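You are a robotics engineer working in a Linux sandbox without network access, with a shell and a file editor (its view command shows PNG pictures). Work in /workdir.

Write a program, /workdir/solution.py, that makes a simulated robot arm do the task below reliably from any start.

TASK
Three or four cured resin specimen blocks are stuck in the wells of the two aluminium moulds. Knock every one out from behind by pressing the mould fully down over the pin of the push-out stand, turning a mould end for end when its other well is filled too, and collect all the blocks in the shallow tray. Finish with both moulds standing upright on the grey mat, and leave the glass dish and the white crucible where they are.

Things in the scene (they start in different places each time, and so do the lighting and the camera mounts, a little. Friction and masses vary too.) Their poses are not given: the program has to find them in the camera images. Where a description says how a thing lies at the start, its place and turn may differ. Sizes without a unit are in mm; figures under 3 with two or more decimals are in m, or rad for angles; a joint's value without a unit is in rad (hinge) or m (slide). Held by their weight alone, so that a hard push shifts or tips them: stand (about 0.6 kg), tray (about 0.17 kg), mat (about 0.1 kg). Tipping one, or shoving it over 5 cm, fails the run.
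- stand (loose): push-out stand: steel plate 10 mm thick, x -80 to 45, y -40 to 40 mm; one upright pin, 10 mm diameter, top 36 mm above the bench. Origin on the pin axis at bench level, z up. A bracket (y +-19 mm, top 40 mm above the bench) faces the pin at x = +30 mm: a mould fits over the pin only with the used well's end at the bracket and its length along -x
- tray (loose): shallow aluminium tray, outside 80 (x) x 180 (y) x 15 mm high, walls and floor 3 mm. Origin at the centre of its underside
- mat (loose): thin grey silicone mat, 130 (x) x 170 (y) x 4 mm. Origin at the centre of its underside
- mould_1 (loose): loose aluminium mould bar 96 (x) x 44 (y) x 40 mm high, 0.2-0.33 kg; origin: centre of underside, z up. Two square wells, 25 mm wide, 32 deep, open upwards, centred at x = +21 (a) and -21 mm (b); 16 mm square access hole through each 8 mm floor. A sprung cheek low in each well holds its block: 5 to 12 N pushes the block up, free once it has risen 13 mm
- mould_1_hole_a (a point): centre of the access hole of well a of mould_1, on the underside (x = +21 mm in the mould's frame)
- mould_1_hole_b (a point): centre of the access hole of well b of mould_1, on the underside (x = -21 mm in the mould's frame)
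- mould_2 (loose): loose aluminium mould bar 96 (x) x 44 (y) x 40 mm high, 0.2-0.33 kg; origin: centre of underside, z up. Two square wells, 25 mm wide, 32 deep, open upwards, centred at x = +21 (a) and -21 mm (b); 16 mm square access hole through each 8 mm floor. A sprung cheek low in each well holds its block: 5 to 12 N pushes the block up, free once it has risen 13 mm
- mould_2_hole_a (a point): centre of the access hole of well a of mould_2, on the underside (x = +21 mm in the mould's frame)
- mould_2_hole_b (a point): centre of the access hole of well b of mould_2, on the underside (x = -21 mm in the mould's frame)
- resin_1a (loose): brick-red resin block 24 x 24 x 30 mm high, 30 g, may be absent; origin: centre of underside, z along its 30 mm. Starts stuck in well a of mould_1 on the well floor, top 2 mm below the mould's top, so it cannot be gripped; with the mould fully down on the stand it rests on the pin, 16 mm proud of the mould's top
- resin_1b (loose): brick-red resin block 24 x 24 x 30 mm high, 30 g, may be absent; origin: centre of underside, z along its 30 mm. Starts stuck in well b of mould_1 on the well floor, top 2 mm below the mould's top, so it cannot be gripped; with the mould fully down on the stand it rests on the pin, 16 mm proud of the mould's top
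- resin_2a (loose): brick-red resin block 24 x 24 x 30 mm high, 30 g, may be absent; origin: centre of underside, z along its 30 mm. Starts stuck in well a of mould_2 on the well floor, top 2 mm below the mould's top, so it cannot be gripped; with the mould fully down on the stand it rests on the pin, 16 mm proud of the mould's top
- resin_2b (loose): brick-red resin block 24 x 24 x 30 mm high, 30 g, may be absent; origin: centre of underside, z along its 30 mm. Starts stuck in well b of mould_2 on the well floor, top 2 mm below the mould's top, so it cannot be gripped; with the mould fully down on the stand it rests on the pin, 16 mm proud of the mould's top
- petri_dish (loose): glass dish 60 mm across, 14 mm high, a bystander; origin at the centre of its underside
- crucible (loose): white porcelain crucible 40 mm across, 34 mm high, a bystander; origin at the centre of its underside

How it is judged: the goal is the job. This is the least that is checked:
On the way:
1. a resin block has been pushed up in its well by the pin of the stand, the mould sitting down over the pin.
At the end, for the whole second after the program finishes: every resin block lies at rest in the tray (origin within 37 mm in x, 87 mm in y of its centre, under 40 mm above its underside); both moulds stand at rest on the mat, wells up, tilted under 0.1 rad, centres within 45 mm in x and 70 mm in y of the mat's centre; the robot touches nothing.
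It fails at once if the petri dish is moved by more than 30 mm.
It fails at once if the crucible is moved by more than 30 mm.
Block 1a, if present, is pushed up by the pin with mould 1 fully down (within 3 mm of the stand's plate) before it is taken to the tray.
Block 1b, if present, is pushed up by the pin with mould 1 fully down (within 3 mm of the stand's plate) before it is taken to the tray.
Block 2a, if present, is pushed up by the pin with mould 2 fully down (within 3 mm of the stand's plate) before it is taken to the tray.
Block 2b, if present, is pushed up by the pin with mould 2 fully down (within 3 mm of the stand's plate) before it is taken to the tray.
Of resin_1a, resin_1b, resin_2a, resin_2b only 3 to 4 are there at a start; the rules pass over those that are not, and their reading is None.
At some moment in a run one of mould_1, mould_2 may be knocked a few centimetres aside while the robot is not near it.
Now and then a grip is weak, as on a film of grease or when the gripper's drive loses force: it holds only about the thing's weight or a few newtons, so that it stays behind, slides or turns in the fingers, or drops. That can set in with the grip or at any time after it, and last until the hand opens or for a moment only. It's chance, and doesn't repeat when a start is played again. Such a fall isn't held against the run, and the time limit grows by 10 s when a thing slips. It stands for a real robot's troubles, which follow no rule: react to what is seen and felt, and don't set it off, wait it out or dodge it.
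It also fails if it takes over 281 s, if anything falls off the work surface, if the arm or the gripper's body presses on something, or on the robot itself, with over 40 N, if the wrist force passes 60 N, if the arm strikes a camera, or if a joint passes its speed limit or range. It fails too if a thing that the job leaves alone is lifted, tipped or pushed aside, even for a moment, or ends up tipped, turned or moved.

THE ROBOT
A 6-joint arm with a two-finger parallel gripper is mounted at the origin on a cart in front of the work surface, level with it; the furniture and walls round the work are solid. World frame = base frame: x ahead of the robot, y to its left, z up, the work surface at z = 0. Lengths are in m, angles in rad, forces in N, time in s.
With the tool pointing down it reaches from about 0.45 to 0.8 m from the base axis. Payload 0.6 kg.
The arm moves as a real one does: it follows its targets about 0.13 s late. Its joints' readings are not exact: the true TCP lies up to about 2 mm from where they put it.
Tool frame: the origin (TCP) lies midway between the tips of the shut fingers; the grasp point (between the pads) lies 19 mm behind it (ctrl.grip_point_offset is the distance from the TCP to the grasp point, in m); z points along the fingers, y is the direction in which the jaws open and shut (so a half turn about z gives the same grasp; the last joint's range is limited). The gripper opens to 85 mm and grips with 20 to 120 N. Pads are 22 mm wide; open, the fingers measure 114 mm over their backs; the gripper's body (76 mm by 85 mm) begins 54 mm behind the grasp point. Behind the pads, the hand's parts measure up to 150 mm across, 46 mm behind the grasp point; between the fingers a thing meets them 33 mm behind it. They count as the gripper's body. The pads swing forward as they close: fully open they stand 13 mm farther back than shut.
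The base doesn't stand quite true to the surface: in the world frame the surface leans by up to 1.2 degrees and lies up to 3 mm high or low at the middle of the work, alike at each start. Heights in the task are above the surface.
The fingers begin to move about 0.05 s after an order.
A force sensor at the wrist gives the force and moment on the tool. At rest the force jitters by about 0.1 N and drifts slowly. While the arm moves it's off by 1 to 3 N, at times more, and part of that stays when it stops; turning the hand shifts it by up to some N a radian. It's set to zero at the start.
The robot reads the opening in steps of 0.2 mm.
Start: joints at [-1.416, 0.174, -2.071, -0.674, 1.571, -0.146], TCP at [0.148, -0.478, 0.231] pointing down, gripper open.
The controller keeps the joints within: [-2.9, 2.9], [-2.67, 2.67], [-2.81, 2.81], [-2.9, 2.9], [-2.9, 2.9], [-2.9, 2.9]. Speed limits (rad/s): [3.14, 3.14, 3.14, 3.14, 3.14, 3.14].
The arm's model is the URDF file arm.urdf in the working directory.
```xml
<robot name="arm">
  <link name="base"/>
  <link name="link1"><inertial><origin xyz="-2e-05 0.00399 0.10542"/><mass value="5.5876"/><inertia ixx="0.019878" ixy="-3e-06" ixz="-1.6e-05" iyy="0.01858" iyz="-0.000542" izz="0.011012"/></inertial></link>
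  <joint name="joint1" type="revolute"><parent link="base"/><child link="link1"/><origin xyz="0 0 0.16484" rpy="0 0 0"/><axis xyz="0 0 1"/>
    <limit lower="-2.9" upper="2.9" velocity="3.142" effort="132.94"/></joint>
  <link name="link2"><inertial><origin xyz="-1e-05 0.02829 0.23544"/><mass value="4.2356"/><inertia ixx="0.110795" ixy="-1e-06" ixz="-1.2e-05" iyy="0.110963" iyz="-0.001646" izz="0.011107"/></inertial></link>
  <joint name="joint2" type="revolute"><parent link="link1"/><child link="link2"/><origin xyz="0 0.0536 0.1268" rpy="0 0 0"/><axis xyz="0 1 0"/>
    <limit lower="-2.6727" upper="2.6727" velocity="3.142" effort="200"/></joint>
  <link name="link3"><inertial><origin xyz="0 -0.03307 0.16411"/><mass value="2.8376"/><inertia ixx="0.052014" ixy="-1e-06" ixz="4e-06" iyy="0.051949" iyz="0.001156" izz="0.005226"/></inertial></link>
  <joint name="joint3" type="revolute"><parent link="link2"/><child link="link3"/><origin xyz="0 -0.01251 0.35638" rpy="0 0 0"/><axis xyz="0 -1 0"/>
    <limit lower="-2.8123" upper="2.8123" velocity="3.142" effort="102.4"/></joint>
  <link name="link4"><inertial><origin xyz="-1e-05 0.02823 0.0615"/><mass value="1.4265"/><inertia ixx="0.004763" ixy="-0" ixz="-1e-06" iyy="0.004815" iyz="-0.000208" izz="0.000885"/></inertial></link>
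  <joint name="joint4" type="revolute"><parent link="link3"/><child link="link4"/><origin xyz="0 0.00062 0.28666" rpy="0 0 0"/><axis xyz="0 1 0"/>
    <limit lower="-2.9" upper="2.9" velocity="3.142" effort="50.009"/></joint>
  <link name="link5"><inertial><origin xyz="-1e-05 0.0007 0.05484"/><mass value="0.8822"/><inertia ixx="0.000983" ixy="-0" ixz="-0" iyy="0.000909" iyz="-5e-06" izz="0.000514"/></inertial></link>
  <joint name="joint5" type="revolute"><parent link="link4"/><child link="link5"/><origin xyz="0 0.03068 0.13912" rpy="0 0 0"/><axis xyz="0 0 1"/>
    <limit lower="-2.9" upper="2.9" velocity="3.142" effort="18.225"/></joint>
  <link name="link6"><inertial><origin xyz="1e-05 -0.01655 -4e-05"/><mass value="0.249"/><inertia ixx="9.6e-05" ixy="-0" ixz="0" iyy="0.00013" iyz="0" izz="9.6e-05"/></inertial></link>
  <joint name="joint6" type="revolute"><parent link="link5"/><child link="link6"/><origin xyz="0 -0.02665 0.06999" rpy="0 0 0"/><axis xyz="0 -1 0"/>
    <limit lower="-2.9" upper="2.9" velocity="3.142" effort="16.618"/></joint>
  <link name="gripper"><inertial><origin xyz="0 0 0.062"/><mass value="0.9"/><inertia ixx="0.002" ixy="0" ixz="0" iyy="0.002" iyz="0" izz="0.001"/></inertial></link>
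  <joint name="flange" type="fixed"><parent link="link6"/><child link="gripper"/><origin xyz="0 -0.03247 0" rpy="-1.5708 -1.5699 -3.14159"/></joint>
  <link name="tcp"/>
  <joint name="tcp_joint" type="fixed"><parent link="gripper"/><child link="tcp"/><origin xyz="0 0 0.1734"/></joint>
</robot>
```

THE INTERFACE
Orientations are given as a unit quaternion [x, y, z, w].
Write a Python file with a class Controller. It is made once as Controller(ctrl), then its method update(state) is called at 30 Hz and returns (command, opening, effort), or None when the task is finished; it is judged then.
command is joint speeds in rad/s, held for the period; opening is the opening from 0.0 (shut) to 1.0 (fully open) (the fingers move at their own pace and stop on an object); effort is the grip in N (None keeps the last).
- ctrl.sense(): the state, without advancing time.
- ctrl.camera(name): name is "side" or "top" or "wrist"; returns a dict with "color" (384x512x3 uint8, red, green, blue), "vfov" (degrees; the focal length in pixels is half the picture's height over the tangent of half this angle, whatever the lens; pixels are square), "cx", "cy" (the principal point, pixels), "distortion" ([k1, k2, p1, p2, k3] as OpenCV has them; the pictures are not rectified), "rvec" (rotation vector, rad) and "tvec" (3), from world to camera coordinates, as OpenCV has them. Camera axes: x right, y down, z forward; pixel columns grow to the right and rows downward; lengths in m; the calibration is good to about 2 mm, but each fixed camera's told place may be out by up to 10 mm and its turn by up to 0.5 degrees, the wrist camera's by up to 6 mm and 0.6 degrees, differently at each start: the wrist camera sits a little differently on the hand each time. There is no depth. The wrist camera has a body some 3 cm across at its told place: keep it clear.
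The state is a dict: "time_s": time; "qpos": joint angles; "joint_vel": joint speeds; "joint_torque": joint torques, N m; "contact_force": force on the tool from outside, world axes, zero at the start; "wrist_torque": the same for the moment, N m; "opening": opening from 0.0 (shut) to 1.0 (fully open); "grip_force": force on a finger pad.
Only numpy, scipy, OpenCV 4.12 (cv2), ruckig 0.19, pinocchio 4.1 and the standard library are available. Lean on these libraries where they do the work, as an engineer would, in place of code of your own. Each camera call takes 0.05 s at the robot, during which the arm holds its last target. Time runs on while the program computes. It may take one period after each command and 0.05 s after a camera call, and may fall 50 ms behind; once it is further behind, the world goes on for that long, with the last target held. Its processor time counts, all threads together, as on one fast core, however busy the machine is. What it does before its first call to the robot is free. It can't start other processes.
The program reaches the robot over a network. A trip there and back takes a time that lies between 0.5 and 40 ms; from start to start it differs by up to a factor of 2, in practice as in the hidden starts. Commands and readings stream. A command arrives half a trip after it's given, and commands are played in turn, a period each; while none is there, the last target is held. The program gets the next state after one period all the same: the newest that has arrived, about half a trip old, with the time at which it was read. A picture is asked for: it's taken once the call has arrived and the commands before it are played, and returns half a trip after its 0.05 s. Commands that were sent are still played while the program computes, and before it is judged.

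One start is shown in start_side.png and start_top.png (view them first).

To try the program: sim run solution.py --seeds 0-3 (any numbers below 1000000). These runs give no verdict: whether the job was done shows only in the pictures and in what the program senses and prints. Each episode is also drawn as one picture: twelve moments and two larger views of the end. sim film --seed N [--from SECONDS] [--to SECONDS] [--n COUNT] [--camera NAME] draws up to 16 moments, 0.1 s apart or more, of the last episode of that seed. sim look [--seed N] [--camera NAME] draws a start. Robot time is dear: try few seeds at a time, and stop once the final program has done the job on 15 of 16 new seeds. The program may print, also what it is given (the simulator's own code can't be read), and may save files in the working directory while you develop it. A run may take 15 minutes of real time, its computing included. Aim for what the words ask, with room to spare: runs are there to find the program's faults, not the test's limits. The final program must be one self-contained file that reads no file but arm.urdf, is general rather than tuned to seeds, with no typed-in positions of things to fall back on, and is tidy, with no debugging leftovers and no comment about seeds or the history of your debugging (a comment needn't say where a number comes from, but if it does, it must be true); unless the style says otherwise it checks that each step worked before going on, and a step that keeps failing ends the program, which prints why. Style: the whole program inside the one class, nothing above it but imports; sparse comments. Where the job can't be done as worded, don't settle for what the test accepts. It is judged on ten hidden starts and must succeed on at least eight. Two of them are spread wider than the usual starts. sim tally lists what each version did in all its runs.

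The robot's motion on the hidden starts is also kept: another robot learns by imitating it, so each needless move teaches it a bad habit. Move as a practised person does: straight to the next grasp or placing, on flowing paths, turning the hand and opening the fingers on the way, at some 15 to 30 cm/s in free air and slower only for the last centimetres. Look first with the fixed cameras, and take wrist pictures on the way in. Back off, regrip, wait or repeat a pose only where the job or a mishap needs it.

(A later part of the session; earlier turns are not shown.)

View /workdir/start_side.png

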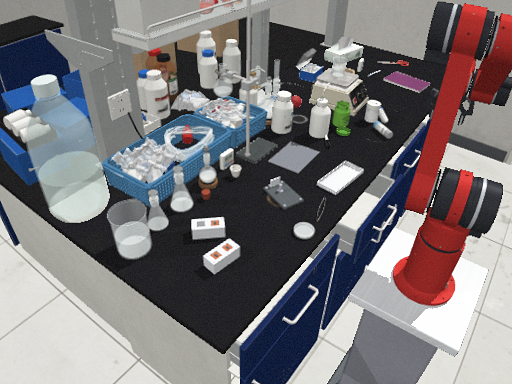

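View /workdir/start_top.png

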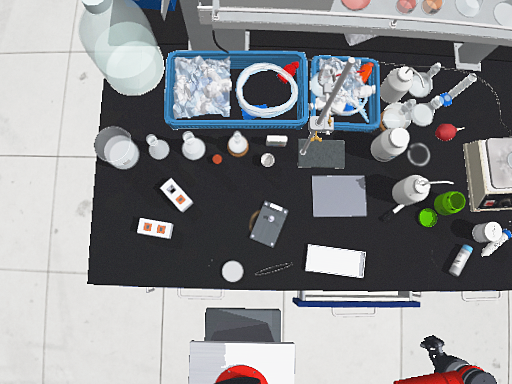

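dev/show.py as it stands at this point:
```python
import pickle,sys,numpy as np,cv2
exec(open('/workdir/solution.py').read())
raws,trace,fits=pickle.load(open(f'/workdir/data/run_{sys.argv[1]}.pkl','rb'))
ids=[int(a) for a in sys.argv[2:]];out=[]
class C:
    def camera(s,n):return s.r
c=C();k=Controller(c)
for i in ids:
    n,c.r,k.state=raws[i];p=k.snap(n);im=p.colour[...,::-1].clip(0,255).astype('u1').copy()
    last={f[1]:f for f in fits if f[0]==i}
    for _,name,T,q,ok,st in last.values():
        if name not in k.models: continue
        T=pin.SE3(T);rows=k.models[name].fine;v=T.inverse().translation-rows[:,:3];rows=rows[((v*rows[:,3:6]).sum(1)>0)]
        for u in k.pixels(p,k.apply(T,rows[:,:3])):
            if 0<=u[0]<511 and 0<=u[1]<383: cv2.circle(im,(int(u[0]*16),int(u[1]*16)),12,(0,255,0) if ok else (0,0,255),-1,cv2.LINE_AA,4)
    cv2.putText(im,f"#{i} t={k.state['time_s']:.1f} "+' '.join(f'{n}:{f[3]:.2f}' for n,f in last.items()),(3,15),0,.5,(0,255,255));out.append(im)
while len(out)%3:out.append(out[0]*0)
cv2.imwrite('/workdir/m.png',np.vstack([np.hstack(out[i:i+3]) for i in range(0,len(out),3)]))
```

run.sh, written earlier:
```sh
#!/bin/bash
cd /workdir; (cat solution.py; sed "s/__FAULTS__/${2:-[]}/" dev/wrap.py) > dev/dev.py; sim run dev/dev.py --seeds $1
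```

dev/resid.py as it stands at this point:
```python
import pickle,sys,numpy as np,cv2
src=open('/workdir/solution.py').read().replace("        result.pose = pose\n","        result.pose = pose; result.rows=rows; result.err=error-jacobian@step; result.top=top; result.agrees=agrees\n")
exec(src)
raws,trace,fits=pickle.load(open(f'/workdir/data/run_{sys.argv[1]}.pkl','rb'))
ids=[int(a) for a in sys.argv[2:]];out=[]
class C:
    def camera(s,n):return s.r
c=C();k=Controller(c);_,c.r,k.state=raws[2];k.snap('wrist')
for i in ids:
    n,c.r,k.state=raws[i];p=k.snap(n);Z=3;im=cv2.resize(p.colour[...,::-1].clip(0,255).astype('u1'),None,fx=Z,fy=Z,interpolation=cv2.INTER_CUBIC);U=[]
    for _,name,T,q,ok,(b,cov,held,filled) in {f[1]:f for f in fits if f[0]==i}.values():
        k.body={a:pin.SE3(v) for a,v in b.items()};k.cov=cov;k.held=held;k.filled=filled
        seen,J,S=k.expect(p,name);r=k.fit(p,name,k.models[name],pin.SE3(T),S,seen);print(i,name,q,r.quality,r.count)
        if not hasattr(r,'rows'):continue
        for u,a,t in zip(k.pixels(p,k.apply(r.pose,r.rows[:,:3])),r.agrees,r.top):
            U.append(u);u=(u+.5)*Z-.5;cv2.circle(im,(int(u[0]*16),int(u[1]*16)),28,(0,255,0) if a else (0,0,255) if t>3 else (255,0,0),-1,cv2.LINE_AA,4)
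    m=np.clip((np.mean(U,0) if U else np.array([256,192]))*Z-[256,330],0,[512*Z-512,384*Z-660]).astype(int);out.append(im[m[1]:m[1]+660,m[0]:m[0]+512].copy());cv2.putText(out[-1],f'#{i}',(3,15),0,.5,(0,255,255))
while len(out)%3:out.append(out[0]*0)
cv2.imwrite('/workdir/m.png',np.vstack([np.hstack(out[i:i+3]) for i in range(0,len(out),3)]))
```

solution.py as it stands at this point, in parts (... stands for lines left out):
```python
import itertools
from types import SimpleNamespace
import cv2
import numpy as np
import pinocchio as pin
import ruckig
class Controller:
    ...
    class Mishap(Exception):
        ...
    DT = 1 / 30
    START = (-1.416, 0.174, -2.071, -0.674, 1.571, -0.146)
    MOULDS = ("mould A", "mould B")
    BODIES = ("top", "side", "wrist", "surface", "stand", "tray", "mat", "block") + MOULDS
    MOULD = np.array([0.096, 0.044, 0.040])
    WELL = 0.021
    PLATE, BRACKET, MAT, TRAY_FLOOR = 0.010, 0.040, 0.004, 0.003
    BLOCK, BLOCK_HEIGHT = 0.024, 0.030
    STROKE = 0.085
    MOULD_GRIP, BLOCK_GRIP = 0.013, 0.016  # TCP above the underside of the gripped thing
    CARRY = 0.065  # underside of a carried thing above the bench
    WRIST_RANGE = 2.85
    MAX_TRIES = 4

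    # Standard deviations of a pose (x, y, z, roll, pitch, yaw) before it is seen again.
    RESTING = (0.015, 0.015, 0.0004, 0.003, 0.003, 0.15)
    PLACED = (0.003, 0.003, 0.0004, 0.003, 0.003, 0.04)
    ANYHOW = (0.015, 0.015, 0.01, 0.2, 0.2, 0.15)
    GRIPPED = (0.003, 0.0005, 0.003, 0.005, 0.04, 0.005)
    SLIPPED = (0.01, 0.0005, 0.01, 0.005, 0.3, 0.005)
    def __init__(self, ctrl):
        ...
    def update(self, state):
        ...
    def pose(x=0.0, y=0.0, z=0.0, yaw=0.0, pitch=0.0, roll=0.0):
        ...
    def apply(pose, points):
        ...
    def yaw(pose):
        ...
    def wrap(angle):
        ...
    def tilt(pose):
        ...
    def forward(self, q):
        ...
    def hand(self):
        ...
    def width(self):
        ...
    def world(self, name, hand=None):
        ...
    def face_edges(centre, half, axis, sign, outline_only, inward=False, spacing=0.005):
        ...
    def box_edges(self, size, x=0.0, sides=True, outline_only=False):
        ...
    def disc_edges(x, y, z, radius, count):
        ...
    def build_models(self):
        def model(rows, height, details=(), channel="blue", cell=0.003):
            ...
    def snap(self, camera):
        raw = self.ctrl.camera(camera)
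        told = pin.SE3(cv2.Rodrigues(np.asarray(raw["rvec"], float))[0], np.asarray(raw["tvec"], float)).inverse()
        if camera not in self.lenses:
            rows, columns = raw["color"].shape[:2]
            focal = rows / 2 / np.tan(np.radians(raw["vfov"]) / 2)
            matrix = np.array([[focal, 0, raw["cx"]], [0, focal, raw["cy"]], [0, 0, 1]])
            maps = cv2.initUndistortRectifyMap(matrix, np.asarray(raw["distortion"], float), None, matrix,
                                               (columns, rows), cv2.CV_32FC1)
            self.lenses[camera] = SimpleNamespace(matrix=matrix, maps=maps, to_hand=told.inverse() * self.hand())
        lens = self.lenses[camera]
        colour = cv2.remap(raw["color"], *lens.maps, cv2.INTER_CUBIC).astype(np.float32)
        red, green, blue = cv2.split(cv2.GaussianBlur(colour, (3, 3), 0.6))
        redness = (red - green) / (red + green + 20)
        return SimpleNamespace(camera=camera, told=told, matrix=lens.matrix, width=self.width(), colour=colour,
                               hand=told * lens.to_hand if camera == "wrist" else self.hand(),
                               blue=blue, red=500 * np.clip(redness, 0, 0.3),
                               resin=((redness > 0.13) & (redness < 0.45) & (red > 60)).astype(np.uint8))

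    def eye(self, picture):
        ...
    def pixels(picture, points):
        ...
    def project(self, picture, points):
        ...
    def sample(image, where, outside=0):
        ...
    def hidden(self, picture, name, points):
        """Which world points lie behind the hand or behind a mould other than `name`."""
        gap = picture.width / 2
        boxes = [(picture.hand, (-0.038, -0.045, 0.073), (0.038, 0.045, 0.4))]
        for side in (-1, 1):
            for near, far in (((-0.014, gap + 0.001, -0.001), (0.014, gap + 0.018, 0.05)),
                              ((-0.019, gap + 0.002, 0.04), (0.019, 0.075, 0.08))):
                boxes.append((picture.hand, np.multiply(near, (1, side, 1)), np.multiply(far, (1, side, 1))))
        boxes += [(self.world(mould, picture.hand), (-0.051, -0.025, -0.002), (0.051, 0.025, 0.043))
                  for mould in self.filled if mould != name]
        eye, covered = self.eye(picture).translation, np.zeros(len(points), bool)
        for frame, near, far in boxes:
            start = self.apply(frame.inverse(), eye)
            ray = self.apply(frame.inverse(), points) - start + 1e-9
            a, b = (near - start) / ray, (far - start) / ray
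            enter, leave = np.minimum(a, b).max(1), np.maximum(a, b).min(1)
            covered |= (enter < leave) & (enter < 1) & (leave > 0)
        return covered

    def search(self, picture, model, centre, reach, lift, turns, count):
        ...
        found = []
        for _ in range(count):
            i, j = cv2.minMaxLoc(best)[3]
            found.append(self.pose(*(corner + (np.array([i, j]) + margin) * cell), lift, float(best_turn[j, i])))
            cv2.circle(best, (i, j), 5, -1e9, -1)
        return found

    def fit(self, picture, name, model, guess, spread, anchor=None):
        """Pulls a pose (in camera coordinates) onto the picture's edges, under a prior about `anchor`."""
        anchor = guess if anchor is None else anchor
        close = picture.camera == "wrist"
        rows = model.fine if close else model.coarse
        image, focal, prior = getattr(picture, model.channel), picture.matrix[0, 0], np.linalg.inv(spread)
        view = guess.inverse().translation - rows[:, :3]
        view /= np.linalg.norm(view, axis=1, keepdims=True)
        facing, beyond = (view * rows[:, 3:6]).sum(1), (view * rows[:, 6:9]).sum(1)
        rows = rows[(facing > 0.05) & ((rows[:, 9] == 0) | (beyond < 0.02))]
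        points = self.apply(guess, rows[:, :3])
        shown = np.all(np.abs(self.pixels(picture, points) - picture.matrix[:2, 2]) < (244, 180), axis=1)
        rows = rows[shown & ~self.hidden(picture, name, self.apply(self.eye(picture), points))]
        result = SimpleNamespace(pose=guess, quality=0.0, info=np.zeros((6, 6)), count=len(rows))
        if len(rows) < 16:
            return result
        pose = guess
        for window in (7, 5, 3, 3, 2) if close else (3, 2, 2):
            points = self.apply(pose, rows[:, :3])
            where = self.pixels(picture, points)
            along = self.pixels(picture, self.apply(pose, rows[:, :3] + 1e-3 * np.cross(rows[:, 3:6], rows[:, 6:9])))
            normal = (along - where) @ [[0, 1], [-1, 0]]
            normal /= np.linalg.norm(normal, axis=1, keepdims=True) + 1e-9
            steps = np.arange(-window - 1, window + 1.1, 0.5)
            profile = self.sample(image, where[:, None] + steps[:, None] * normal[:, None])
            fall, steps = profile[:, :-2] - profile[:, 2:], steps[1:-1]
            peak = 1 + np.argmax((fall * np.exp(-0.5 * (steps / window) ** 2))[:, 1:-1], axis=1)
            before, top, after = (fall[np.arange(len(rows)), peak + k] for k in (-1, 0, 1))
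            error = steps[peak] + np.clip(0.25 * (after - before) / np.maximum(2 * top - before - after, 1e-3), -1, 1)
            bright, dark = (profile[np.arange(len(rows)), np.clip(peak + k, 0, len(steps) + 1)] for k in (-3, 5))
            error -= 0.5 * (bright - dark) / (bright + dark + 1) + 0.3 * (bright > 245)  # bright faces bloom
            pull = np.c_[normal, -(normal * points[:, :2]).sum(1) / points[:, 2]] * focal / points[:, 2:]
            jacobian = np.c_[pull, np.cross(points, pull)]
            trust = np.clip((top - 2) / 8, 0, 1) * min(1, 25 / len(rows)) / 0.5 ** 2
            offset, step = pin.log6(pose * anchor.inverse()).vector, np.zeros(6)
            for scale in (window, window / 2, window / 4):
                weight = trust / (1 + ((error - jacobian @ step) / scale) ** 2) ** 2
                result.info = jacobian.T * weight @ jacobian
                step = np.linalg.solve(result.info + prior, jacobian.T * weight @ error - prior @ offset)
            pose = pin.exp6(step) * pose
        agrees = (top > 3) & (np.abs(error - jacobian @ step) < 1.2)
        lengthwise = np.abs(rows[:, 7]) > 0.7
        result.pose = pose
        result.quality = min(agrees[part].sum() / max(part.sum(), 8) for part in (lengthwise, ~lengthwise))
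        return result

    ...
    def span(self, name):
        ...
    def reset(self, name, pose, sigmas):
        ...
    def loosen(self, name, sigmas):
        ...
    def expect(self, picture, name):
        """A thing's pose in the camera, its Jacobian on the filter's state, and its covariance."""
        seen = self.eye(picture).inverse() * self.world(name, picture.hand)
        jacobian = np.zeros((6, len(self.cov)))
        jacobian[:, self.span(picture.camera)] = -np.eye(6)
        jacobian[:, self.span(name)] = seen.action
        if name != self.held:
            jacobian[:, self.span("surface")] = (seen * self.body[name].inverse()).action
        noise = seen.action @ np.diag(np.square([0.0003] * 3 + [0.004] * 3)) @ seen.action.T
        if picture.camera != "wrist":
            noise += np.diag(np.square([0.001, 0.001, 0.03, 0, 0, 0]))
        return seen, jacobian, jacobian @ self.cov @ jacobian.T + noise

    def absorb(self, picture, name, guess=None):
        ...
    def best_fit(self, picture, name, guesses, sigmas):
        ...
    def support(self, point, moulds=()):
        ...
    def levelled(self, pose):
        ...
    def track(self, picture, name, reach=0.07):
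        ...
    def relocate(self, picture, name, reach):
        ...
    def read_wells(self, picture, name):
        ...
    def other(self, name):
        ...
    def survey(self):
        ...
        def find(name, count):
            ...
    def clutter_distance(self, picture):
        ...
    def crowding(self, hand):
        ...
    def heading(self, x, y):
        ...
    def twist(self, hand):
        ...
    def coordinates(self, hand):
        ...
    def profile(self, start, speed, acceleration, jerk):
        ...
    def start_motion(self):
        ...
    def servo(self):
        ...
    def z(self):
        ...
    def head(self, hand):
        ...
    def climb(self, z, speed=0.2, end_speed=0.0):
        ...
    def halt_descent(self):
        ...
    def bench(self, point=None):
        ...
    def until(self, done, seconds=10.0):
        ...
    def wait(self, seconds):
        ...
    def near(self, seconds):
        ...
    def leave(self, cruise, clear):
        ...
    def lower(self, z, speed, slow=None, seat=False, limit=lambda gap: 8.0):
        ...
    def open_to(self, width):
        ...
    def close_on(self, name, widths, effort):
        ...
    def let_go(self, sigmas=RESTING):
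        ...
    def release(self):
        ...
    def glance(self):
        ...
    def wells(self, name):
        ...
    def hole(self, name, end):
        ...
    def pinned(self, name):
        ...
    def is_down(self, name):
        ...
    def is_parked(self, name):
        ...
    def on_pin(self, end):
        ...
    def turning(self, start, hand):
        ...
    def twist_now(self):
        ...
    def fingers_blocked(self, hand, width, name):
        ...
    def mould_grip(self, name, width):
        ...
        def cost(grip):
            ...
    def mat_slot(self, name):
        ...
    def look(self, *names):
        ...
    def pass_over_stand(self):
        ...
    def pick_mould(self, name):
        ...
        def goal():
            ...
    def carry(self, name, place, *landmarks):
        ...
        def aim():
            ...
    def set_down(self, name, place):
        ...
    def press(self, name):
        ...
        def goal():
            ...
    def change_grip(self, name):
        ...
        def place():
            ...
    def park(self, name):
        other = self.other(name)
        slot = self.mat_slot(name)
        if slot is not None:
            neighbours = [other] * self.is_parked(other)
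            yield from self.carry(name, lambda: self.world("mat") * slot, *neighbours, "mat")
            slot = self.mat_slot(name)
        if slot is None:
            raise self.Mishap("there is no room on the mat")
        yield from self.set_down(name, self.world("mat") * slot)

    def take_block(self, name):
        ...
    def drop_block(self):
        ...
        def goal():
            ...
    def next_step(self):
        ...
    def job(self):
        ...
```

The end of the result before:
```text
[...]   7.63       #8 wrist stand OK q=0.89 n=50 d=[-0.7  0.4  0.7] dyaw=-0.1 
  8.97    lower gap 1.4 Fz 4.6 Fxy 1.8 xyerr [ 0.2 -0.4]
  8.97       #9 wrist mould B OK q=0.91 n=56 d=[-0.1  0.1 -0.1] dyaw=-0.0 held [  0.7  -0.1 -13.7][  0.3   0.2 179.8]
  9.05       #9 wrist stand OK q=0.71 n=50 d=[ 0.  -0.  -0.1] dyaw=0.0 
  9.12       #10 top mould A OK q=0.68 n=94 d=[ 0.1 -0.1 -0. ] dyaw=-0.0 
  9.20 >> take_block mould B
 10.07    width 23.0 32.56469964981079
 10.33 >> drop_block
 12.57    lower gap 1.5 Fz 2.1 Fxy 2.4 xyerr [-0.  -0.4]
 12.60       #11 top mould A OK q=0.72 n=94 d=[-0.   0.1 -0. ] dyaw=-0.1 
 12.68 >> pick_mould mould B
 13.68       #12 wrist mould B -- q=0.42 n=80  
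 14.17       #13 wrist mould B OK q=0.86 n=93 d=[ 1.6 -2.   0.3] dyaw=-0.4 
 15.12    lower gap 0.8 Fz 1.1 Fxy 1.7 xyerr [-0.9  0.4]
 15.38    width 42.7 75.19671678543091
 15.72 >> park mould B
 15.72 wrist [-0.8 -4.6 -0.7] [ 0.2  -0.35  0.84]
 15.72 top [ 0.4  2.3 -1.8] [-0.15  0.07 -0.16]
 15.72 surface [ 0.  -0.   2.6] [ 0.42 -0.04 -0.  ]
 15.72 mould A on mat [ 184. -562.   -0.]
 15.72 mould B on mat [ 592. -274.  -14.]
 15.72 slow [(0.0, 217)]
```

```bash
cd /workdir; python dev/resid.py 1743 4 5 6 9 12 13
```

View /workdir/m.png

```text
4 stand 0.8085106382978723 0.7916666666666666 86
5 mould B 0.6046511627906976 0.6 101
6 mould B 0.918918918918919 0.918918918918919 93
9 mould B 0.9117647058823529 0.9117647058823529 56
9 stand 0.7142857142857143 0.6785714285714286 50
12 mould B 0.425 0.42857142857142855 84
13 mould B 0.8648648648648649 0.918918918918919 93
```

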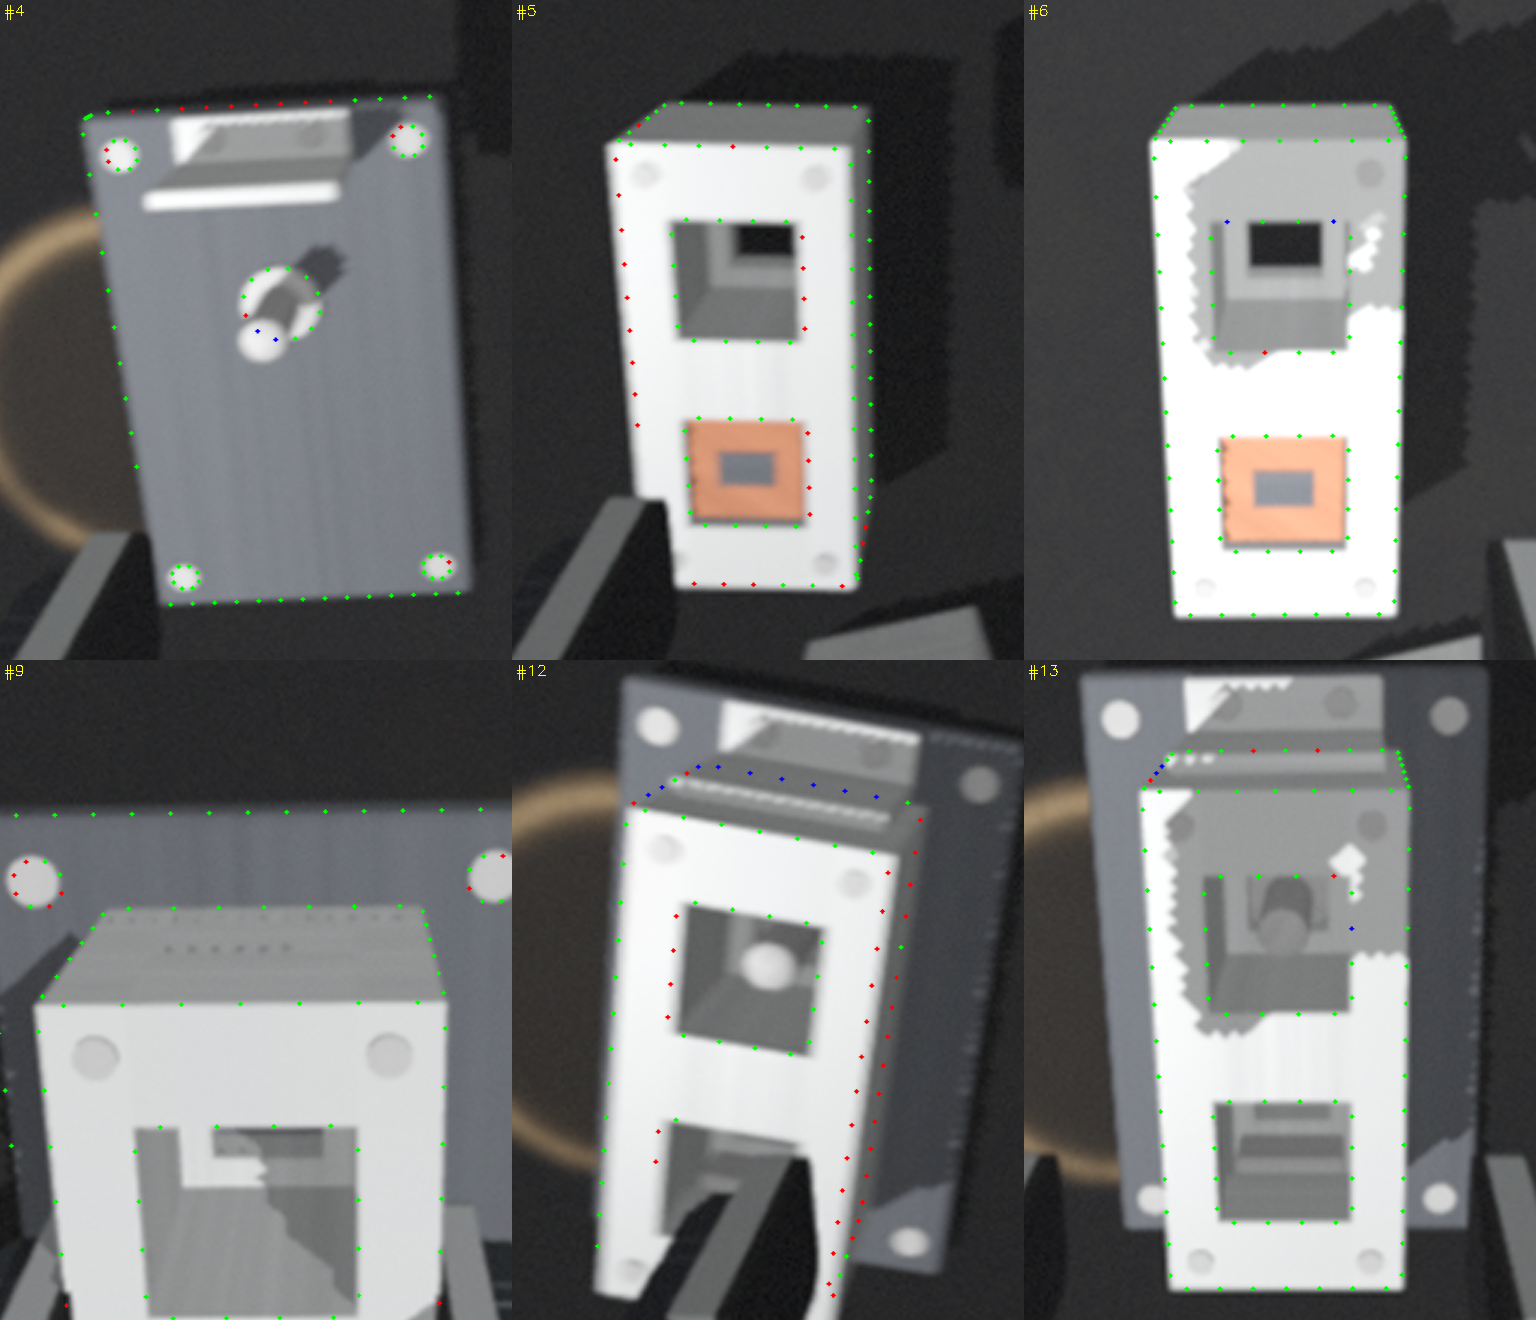

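```bash
cd /workdir; python - <<'E'
s=open('solution.py').read()
a=s.index("            steps = np.arange(-window - 1");b=s.index("            offset, step = pin.log6(pose * anchor")
s=s[:a]+'''            pull = np.c_[normal, -(normal * points[:, :2]).sum(1) / points[:, 2]] * focal / points[:, 2:]
            jacobian = np.c_[pull, np.cross(points, pull)]
            blur = np.abs(jacobian @ picture.smear) * (name != self.held)
            error, contrast = self.find_edges(image, where, normal, window, blur)
            trust = np.clip((contrast - 2) / 8, 0, 1) * min(1, 25 / len(rows)) / (0.5 ** 2 + (blur / 4) ** 2)
'''+s[b:]
s=s.replace("((error - jacobian @ step) / scale)","((error - jacobian @ step) / (scale + blur / 4))")
s=s.replace("(top > 3) & (np.abs(error - jacobian @ step) < 1.2)","(contrast > 3) & (np.abs(error - jacobian @ step) < 1.2 + blur / 4)")
s=s.replace('''    def fit(self,''','''    def find_edges(self, image, where, normal, window, blur):
        """Offsets (px) along the normals to the nearest strong fall in brightness, and its steepness."""
        steps = np.arange(-window - 0.5, window + 0.6, 0.5)
        profile = self.sample(image, where[:, None] + steps[:, None] * normal[:, None])
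        fall, steps = profile[:, :-2] - profile[:, 2:], steps[1:-1]
        peak = np.argmax(fall * np.exp(-0.5 * (steps / window) ** 2), axis=1)
        # Blur mixes light, not grey levels, so the edge's middle is found in linear light.
        around = steps[peak, None] + np.linspace(-1, 1, 13) * (2.5 + blur[:, None] / 2) - 0.5
        light = np.maximum(self.sample(image, where[:, None] + around[..., None] * normal[:, None]) / 255, 0) ** 2.2
        weight = np.maximum(light[:, :-1] - light[:, 1:], 0) ** 2 + 1e-12
        middle = (weight * (around[:, :-1] + around[:, 1:]) / 2).sum(1) / weight.sum(1)
        return middle - 0.3 * (light[:, 0] > 0.93), fall[np.arange(len(fall)), peak]

    def fit(self,''')
s=s.replace('''        redness = (red''','''        hand = told * lens.to_hand if camera == "wrist" else self.hand()
        speed = pin.computeFrameJacobian(self.arm, self.arm_data, self.state["qpos"], self.tcp) @ self.state["joint_vel"]
        smear = (lens.to_hand * self.flip).action @ speed * self.EXPOSURE * (camera == "wrist")
        redness = (red''')
s=s.replace('''                               hand=told * lens.to_hand if camera == "wrist" else self.hand(),
                               blue=blue,''','''                               hand=hand, smear=smear, blue=blue,''')
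s=s.replace("    WRIST_RANGE =","    EXPOSURE = 0.012\n    WRIST_RANGE =")
s=s.replace('''            jacobian[:, self.span("surface")] = (seen * self.body[name].inverse()).action
        noise = seen.action @ np.diag(np.square([0.0003] * 3 + [0.004] * 3)) @ seen.action.T
''','''            jacobian[:, self.span("surface")] = (seen * self.body[name].inverse()).action
            noise += np.outer(picture.smear, picture.smear) / 4
''').replace('''        jacobian[:, self.span(name)] = seen.action
''','''        jacobian[:, self.span(name)] = seen.action
        noise = seen.action @ np.diag(np.square([0.0003] * 3 + [0.004] * 3)) @ seen.action.T
''')
s=s.replace('''        eye, covered =''','''        if name != "stand":
            boxes.append((self.world("stand"), (0.03, -0.02, 0.012), (0.036, 0.02, 0.041)))
        eye, covered =''')
s=s.replace("[other] * self.is_parked(other)","[other] if self.is_parked(other) else []")
open('solution.py','w').write(s)
E
sed -i 's/result.top=top/result.top=contrast/' dev/resid.py; python dev/resid.py 1743 4 5 6 9 12 13 && dev/run.sh 2; cat $(ls -t data/log* | head -1)
```

```text
4 stand 0.8085106382978723 0.8333333333333334 86
5 mould B 0.6046511627906976 0.7142857142857143 101
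6 mould B 0.918918918918919 0.918918918918919 93
9 mould B 0.9117647058823529 0.8823529411764706 56
9 stand 0.7142857142857143 0.8636363636363636 50
12 mould B 0.425 0.5714285714285714 74
13 mould B 0.8648648648648649 0.9245283018867925 83
seed 2: ran (17.1 s, 0.11 s of it while the program computed)
  peaks (forces smoothed over 0.04 s; joint_speed as a share of its limit): {'wrist_N': 26.23, 'joint_speed': 0.26}
  printed:
    Stopped: mould A did not go fully down
    tag 1810 collected 0 slow [(0.0, 215), (15.5, 52)]
     15.69 !!MISHAP mould A did not go fully down
seed 2 drawn, picture: /workdir/pics/film_6_2.png
1 run
  0.00       #0 top stand OK q=0.93 n=42 d=[-1.   0.1 -2.6] dyaw=-2.0 
  0.00       #0 top mat OK q=1.00 n=56 d=[ 1.4 -3.8 -1.8] dyaw=1.0 
  0.00       #0 top tray OK q=1.00 n=64 d=[-2.3 -4.4 -2. ] dyaw=0.0 
  0.00       #0 top mould A OK q=0.64 n=94 d=[2.2 1.5 0.1] dyaw=0.5 
  0.00       #0 top mould B OK q=0.73 n=100 d=[ 2.3  2.6 -0. ] dyaw=-0.3 
  1.53       #3 wrist tray OK q=0.65 n=44 d=[-3.2 -0.  -6.1] dyaw=0.6 
  1.98 >> pick_mould mould B
  2.25       #4 wrist stand OK q=0.89 n=85 d=[-5.   0.5  6.1] dyaw=0.8 
  3.37       #5 wrist mould B OK q=0.70 n=85 d=[ 0.8 -3.7  2. ] dyaw=0.1 
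  3.78       #6 wrist mould B OK q=0.90 n=84 d=[ 0.4 -2.3  0.3] dyaw=0.0 
  4.67    lower gap 0.1 Fz 1.4 Fxy 2.0 xyerr [-1.7 -0.5]
  5.00    width 42.5 75.65395474433899
  5.33 >> park mould B
  6.93       #7 wrist mould B OK q=0.97 n=54 d=[ 0.3 -0.1  0.2] dyaw=-0.1 held [ -0.6  -0.  -14. ][  0.2   0.4 179.9]
  7.02       #7 wrist mat -- q=0.50 n=26  
  7.02       #7 wrist mat -- q=0.93 n=26  
  7.02       #7 wrist mat -- q=0.93 n=26  
  7.05 >> set_down mould B
  8.12    lower gap 10.9 Fz 40.4 Fxy 13.3 xyerr [-0.8  0.4]
  8.15       #8 top mould A OK q=0.64 n=94 d=[ 0.1  0.1 -0.1] dyaw=-0.0 
  8.24 >> pick_mould mould A
 10.51       #9 wrist mould A OK q=0.96 n=87 d=[ 0.6 -1.4  0.2] dyaw=0.3 
 11.89    lower gap 0.8 Fz 1.7 Fxy 1.2 xyerr [-0.2 -0.6]
 12.22    width 42.5 75.76149344444275
 12.56 >> press mould A
 13.72       #10 wrist mould A OK q=0.97 n=54 d=[ 1.1 -0.7  0.6] dyaw=-0.1 held [ -0.1   0.  -13.5][-1.000e-01  0.000e+00  1.799e+02]
 13.81       #10 wrist stand OK q=0.83 n=61 d=[ 0.2 -1.   0.6] dyaw=-0.1 
 14.34       #11 wrist mould A OK q=0.86 n=54 d=[-0.  0.  0.] dyaw=-0.1 held [ -0.3   0.1 -13.6][-1.000e-01  1.000e-01  1.797e+02]
 14.43       #11 wrist stand OK q=0.68 n=52 d=[-0.1 -0.6  1.2] dyaw=0.0 
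 15.46    lower gap 12.3 Fz 23.1 Fxy 6.9 xyerr [ 2.  -0.9]
 15.46       #12 wrist mould A -- q=0.07 n=45  
 15.54       #12 wrist stand -- q=0.55 n=48  
 15.61       #13 top mould B -- q=0.60 n=107  
 15.61       #13 top mould B -- q=0.60 n=107  
 15.61       #13 top mould B OK q=0.68 n=107 d=[0.  1.2 0.1] dyaw=0.0 
 15.69 !!MISHAP mould A did not go fully down
 15.69 wrist [ 0.2 -1.  -0.2] [ 0.42 -0.98  0.14]
 15.69 top [ 1.1  1.9 -1.7] [-0.18  0.01 -0.57]
 15.69 surface [ 0.  -0.  -4.6] [ 1.58 -0.47 -0.02]
 15.69 mould A on mat [  92. -214.   10.]
 15.69 mould B on mat [ -9. -41.   4.]
 15.69 slow [(0.0, 215), (15.5, 52)]
```

```bash
cd /workdir; python dev/show.py 1810 3 5 6 7 11 12; python -c "
import pickle,numpy as np
np.set_printoptions(precision=2,suppress=True,linewidth=200)
exec(open('dev/a1.py').read().split('l,P=')[0])
for tag,a,b in(('1810',14.5,15.7),('1743',7.8,9.2)):
  r,t,f=pickle.load(open(f'data/run_{tag}.pkl','rb'))
  for s in t:
    if a<s['time_s']<b:print(round(s['time_s'],2),fk(s['qpos'])[:3,3]*1e3,(fk(s['q'])[2,3]*1e3).round(1),s['contact_force'],s['wrist_torque'],round(s['opening']*85,1),round(s['grip_force'],1))
"
```

View /workdir/m.png

```text
14.53 [486.9144 -88.5753  59.422 ] 57.9 [-0.2362  0.3247 -3.3715] [-0.0168 -0.0293  0.001 ] 42.7 65.9
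14.56 [487.1656 -88.7727  58.7186] 57.9 [ 0.0342  0.6969 -3.2035] [-0.0399 -0.0231 -0.0009] 42.7 65.9
14.59 [487.1876 -88.9085  58.1064] 57.8 [-0.1967  0.973  -2.641 ] [-0.0482  0.0193 -0.0038] 42.7 65.9
14.62 [487.2498 -89.0312  57.7716] 57.4 [-0.1895  0.8908 -3.0253] [-0.0221  0.0357 -0.0068] 42.7 65.9
14.66 [487.636  -89.2756  57.8264] 56.4 [ 0.2212  1.3645 -2.67  ] [-0.0159  0.0448  0.0037] 42.7 65.9
14.69 [488.2099 -89.6846  58.1332] 55.1 [ 0.4915  0.3505 -2.5414] [-0.0184  0.0005  0.0037] 42.7 65.9
14.72 [488.7098 -90.0679  58.3901] 53.7 [ 0.2727  0.3127 -2.2849] [-0.0304 -0.0119 -0.0072] 42.7 65.9
14.76 [489.0113 -90.3493  58.2563] 52.4 [ 0.1447  0.4401 -2.2272] [-0.0364 -0.0093 -0.0025] 42.7 65.9
14.79 [489.044  -90.4626  57.5511] 51.1 [-0.3238  0.3007 -2.2133] [-0.0227 -0.002  -0.0059] 42.7 65.9
14.82 [488.8355 -90.4694  56.3882] 49.7 [-0.1796  0.1749 -2.6568] [-0.0196  0.0063  0.0026] 42.7 65.9
14.86 [488.5363 -90.4428  54.9726] 48.4 [ 0.0034  0.5959 -2.8285] [-0.0214  0.0217 -0.0054] 42.7 65.9
14.89 [488.2748 -90.4101  53.4782] 47.1 [ 0.205   0.6788 -2.8451] [-0.0164  0.0309 -0.009 ] 42.7 65.9
14.93 [488.0931 -90.3975  52.0168] 45.7 [-1.026   0.683  -2.8348] [-0.0164  0.032  -0.0098] 42.7 65.9
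14.96 [488.0231 -90.4118  50.6158] 44.4 [-0.6698 -0.127  -2.7029] [-0.0219  0.0276 -0.0009] 42.7 65.9
14.99 [488.0122 -90.441   49.2629] 43.1 [-0.5852  0.1934 -2.6882] [-0.0274  0.0076 -0.0047] 42.7 65.9
15.03 [487.9517 -90.441   47.8989] 41.7 [-0.6174 -0.1841 -2.62  ] [-0.028   0.005  -0.0115] 42.7 65.9
15.06 [487.8542 -90.4361  46.5037] 40.4 [-0.291   0.2843 -2.381 ] [-0.0279  0.0167 -0.0038] 42.7 65.9
15.09 [487.7537 -90.3951  45.1049] 39.1 [-1.0837  1.0618 -2.65  ] [-0.0184  0.0116 -0.0088] 42.7 65.9
15.12 [487.8319 -90.3899  43.9354] 37.7 [-1.2961  1.2256  0.9843] [ 0.0628  0.1319 -0.0033] 42.7 65.0
15.16 [488.2069 -90.4901  43.0588] 36.4 [-1.2065  1.1916  1.2586] [ 0.0496  0.1436 -0.0143] 42.7 64.7
15.19 [488.4833 -90.5379  42.0364] 35.1 [-0.9796  1.8172  1.6635] [ 0.1274  0.1544 -0.0004] 42.7 65.2
15.22 [488.4585 -90.5723  40.7443] 33.7 [-0.3178  0.9323  2.2756] [0.019  0.0661 0.0062] 42.7 71.8
15.26 [488.605  -90.6298  39.4598] 32.4 [-0.793   1.1204  1.7074] [ 0.038   0.0121 -0.0003] 42.7 71.8
15.29 [488.639  -90.6886  38.1628] 31.1 [-0.5425  0.7717  2.5043] [0.053  0.044  0.0077] 42.7 71.8
15.32 [488.5952 -90.6469  36.7384] 29.7 [-0.4572  1.2691  2.7264] [ 0.0025 -0.0021 -0.0037] 42.7 71.8
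15.36 [488.5337 -90.6296  35.2927] 28.4 [-0.194   1.462   2.3606] [-0.0134 -0.0577  0.004 ] 42.7 71.8
15.39 [488.49   -90.6894  33.8974] 27.1 [-0.174   0.245   4.2746] [0.0093 0.0504 0.0079] 42.7 72.3
15.43 [488.9087 -90.8724  33.2926] 25.7 [-5.3497  2.201  16.9799] [0.6688 1.8495 0.0619] 42.7 73.9
15.46 [489.8198 -91.1163  33.2184] 33.2 [-7.0566  2.0895 23.0903] [0.7662 2.1656 0.0346] 42.7 74.6
15.54 [492.3906 -91.9838  32.5039] 33.2 [-5.3849  2.4265 27.2003] [0.8121 1.9791 0.1142] 42.7 75.4
15.57 [492.596  -92.0377  32.1754] 33.2 [-3.1493  1.5545 26.3462] [0.7152 1.5884 0.0859] 42.7 75.4
15.61 [492.2506 -91.9158  32.5576] 33.2 [ 2.5625  0.2457 11.8348] [ 0.303   0.0222 -0.0494] 42.7 73.4
15.69 [488.2008 -90.6834  31.625 ] 33.2 [-0.6945  0.997  -0.7149] [ 0.0213  0.0793 -0.0015] 51.0 0.0
7.83 [491.1441 -94.0125  63.9097] 62.5 [-2.0287 -0.8687 -3.3391] [-0.0012  0.0004  0.0136] 42.5 74.4
7.87 [490.6736 -93.7899  63.4751] 61.5 [-2.4653 -0.0489 -3.1006] [0.0066 0.0086 0.0122] 42.5 74.4
7.9 [490.3758 -93.5408  63.328 ] 60.1 [-2.5726 -0.2867 -2.8853] [0.0154 0.0234 0.0171] 42.5 74.4
7.93 [490.3402 -93.2906  63.2904] 58.8 [-2.1576 -0.0489 -2.5158] [0.0412 0.0212 0.0138] 42.5 74.4
7.97 [490.4542 -93.2012  63.0715] 57.5 [-1.8054 -0.101  -2.0137] [ 0.0383 -0.0077  0.0203] 42.5 74.4
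8.0 [490.5934 -93.2203  62.5255] 56.1 [-1.4932  0.0061 -1.6156] [ 0.0232 -0.0065  0.017 ] 42.5 74.4
8.03 [490.5816 -93.2288  61.5234] 54.8 [-1.7076  0.3189 -1.9487] [ 0.0075 -0.0196  0.0169] 42.5 74.4
8.07 [490.4105 -93.1811  60.2011] 53.5 [-2.1294  0.7549 -1.5123] [ 0.0163 -0.0138  0.0237] 42.5 74.4
8.1 [490.1854 -93.087   58.7026] 52.1 [-1.1459 -0.0024 -1.2561] [ 0.0197 -0.0065  0.0252] 42.5 74.4
8.13 [489.9807 -93.0252  57.1796] 50.8 [-1.9693  0.336  -2.2586] [ 0.0186 -0.0006  0.0184] 42.5 74.4
8.17 [489.8769 -92.9799  55.7332] 49.5 [-1.6778 -0.5589 -2.7521] [ 0.0203 -0.0011  0.0171] 42.5 74.4
8.2 [489.8324 -92.9732  54.3246] 48.1 [-1.6511 -0.0468 -2.5545] [ 0.0021 -0.0039  0.0099] 42.5 74.4
8.23 [489.8487 -92.9719  52.9826] 46.8 [-1.971   0.1657 -2.5251] [ 0.0201 -0.0127  0.0226] 42.5 74.4
8.27 [489.8243 -92.9582  51.6216] 45.5 [-2.2509  0.2136 -2.9937] [ 0.0136 -0.0067  0.0142] 42.5 74.4
8.3 [489.7712 -92.9404  50.258 ] 44.1 [-1.9386  0.6595 -2.6486] [ 0.0146 -0.0102  0.0104] 42.5 74.4
8.33 [489.709  -92.9026  48.8726] 42.8 [-1.6035  0.1805 -2.5674] [ 0.0116 -0.0032  0.013 ] 42.5 74.4
8.37 [489.6402 -92.8958  47.5003] 41.5 [-2.0219  0.1444 -2.5811] [ 0.0168 -0.0135  0.018 ] 42.5 74.4
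8.4 [489.5881 -92.8589  46.1465] 40.1 [-1.2299  0.2767 -2.6637] [ 0.0193 -0.0062  0.0234] 42.5 74.4
8.43 [489.51   -92.8308  44.7861] 38.8 [-1.0244 -0.3534 -2.9919] [ 0.0187 -0.0055  0.0111] 42.5 74.4
8.47 [489.637  -92.8335  43.6983] 37.5 [-2.219   0.2335  1.9501] [0.0943 0.1928 0.0065] 42.5 74.8
8.5 [490.248  -93.0065  43.0521] 36.1 [-2.4338 -0.1425  2.5509] [0.0475 0.1463 0.0099] 42.5 74.8
8.53 [490.7725 -93.1187  42.1505] 34.8 [-1.9387  1.2738  2.913 ] [0.1574 0.1647 0.0266] 42.5 74.9
8.57 [490.7302 -93.1178  40.768 ] 33.5 [-1.8492  0.1185  1.6165] [ 0.0296 -0.0274  0.0309] 42.5 74.9
8.6 [490.6974 -93.1421  39.3099] 32.1 [-1.2591  0.3125  1.2251] [ 0.0334 -0.0315  0.0268] 42.5 74.9
8.63 [490.6394 -93.181   37.906 ] 30.8 [-1.4981 -0.2911  1.6964] [ 0.0105 -0.0506  0.0285] 42.5 74.9
8.67 [490.6123 -93.1672  36.4952] 29.5 [-1.1719  0.397   1.8073] [-0.0369 -0.0896  0.0269] 42.5 74.9
8.7 [490.572 -93.188  35.076] 28.4 [-1.14   -0.1055  1.4234] [-0.0672 -0.1287  0.0322] 42.5 74.9
8.73 [490.512  -93.196   33.6557] 27.7 [-0.1829 -0.4798  0.176 ] [-0.0957 -0.1732  0.0317] 42.5 74.9
8.77 [490.4493 -93.2461  32.242 ] 27.2 [-0.9274 -0.5996  0.5756] [-0.1431 -0.2229  0.0169] 42.5 74.9
8.8 [490.0246 -93.0174  30.5321] 26.7 [-0.4662 -0.2922 -1.3502] [ 0.0381 -0.0888  0.016 ] 42.5 74.4
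8.83 [488.8657 -92.6077  28.4095] 26.2 [-2.5164 -0.5206 -2.7397] [0.0117 0.0039 0.0183] 42.5 74.4
8.87 [488.0856 -92.2998  26.8281] 25.7 [-2.5406  0.6847 -1.9006] [0.0302 0.084  0.0182] 42.5 74.6
8.9 [488.8314 -92.5403  26.9036] 25.2 [-2.0552  0.9175  0.0142] [0.116  0.2018 0.0198] 42.5 74.6
8.93 [489.7879 -92.9339  27.0828] 24.7 [-0.8889  0.0774 -0.1688] [-0.0014  0.0107  0.0227] 42.5 74.5
8.97 [489.9729 -93.0479  26.8613] 26.9 [-3.0794  0.5408  4.6463] [0.2121 0.6247 0.0237] 42.5 75.1
9.05 [490.8938 -93.2283  26.7917] 26.9 [-4.6991  1.0849 10.5417] [0.4322 1.1742 0.0664] 42.5 75.9
9.08 [490.9189 -93.2405  26.7857] 26.9 [-4.9466  1.4533 10.6899] [0.4459 1.2069 0.0689] 42.7 76.1
9.12 [490.8844 -93.221   26.8308] 26.9 [-4.1145  1.0557  8.8419] [0.3652 0.9961 0.0619] 42.5 76.0
```

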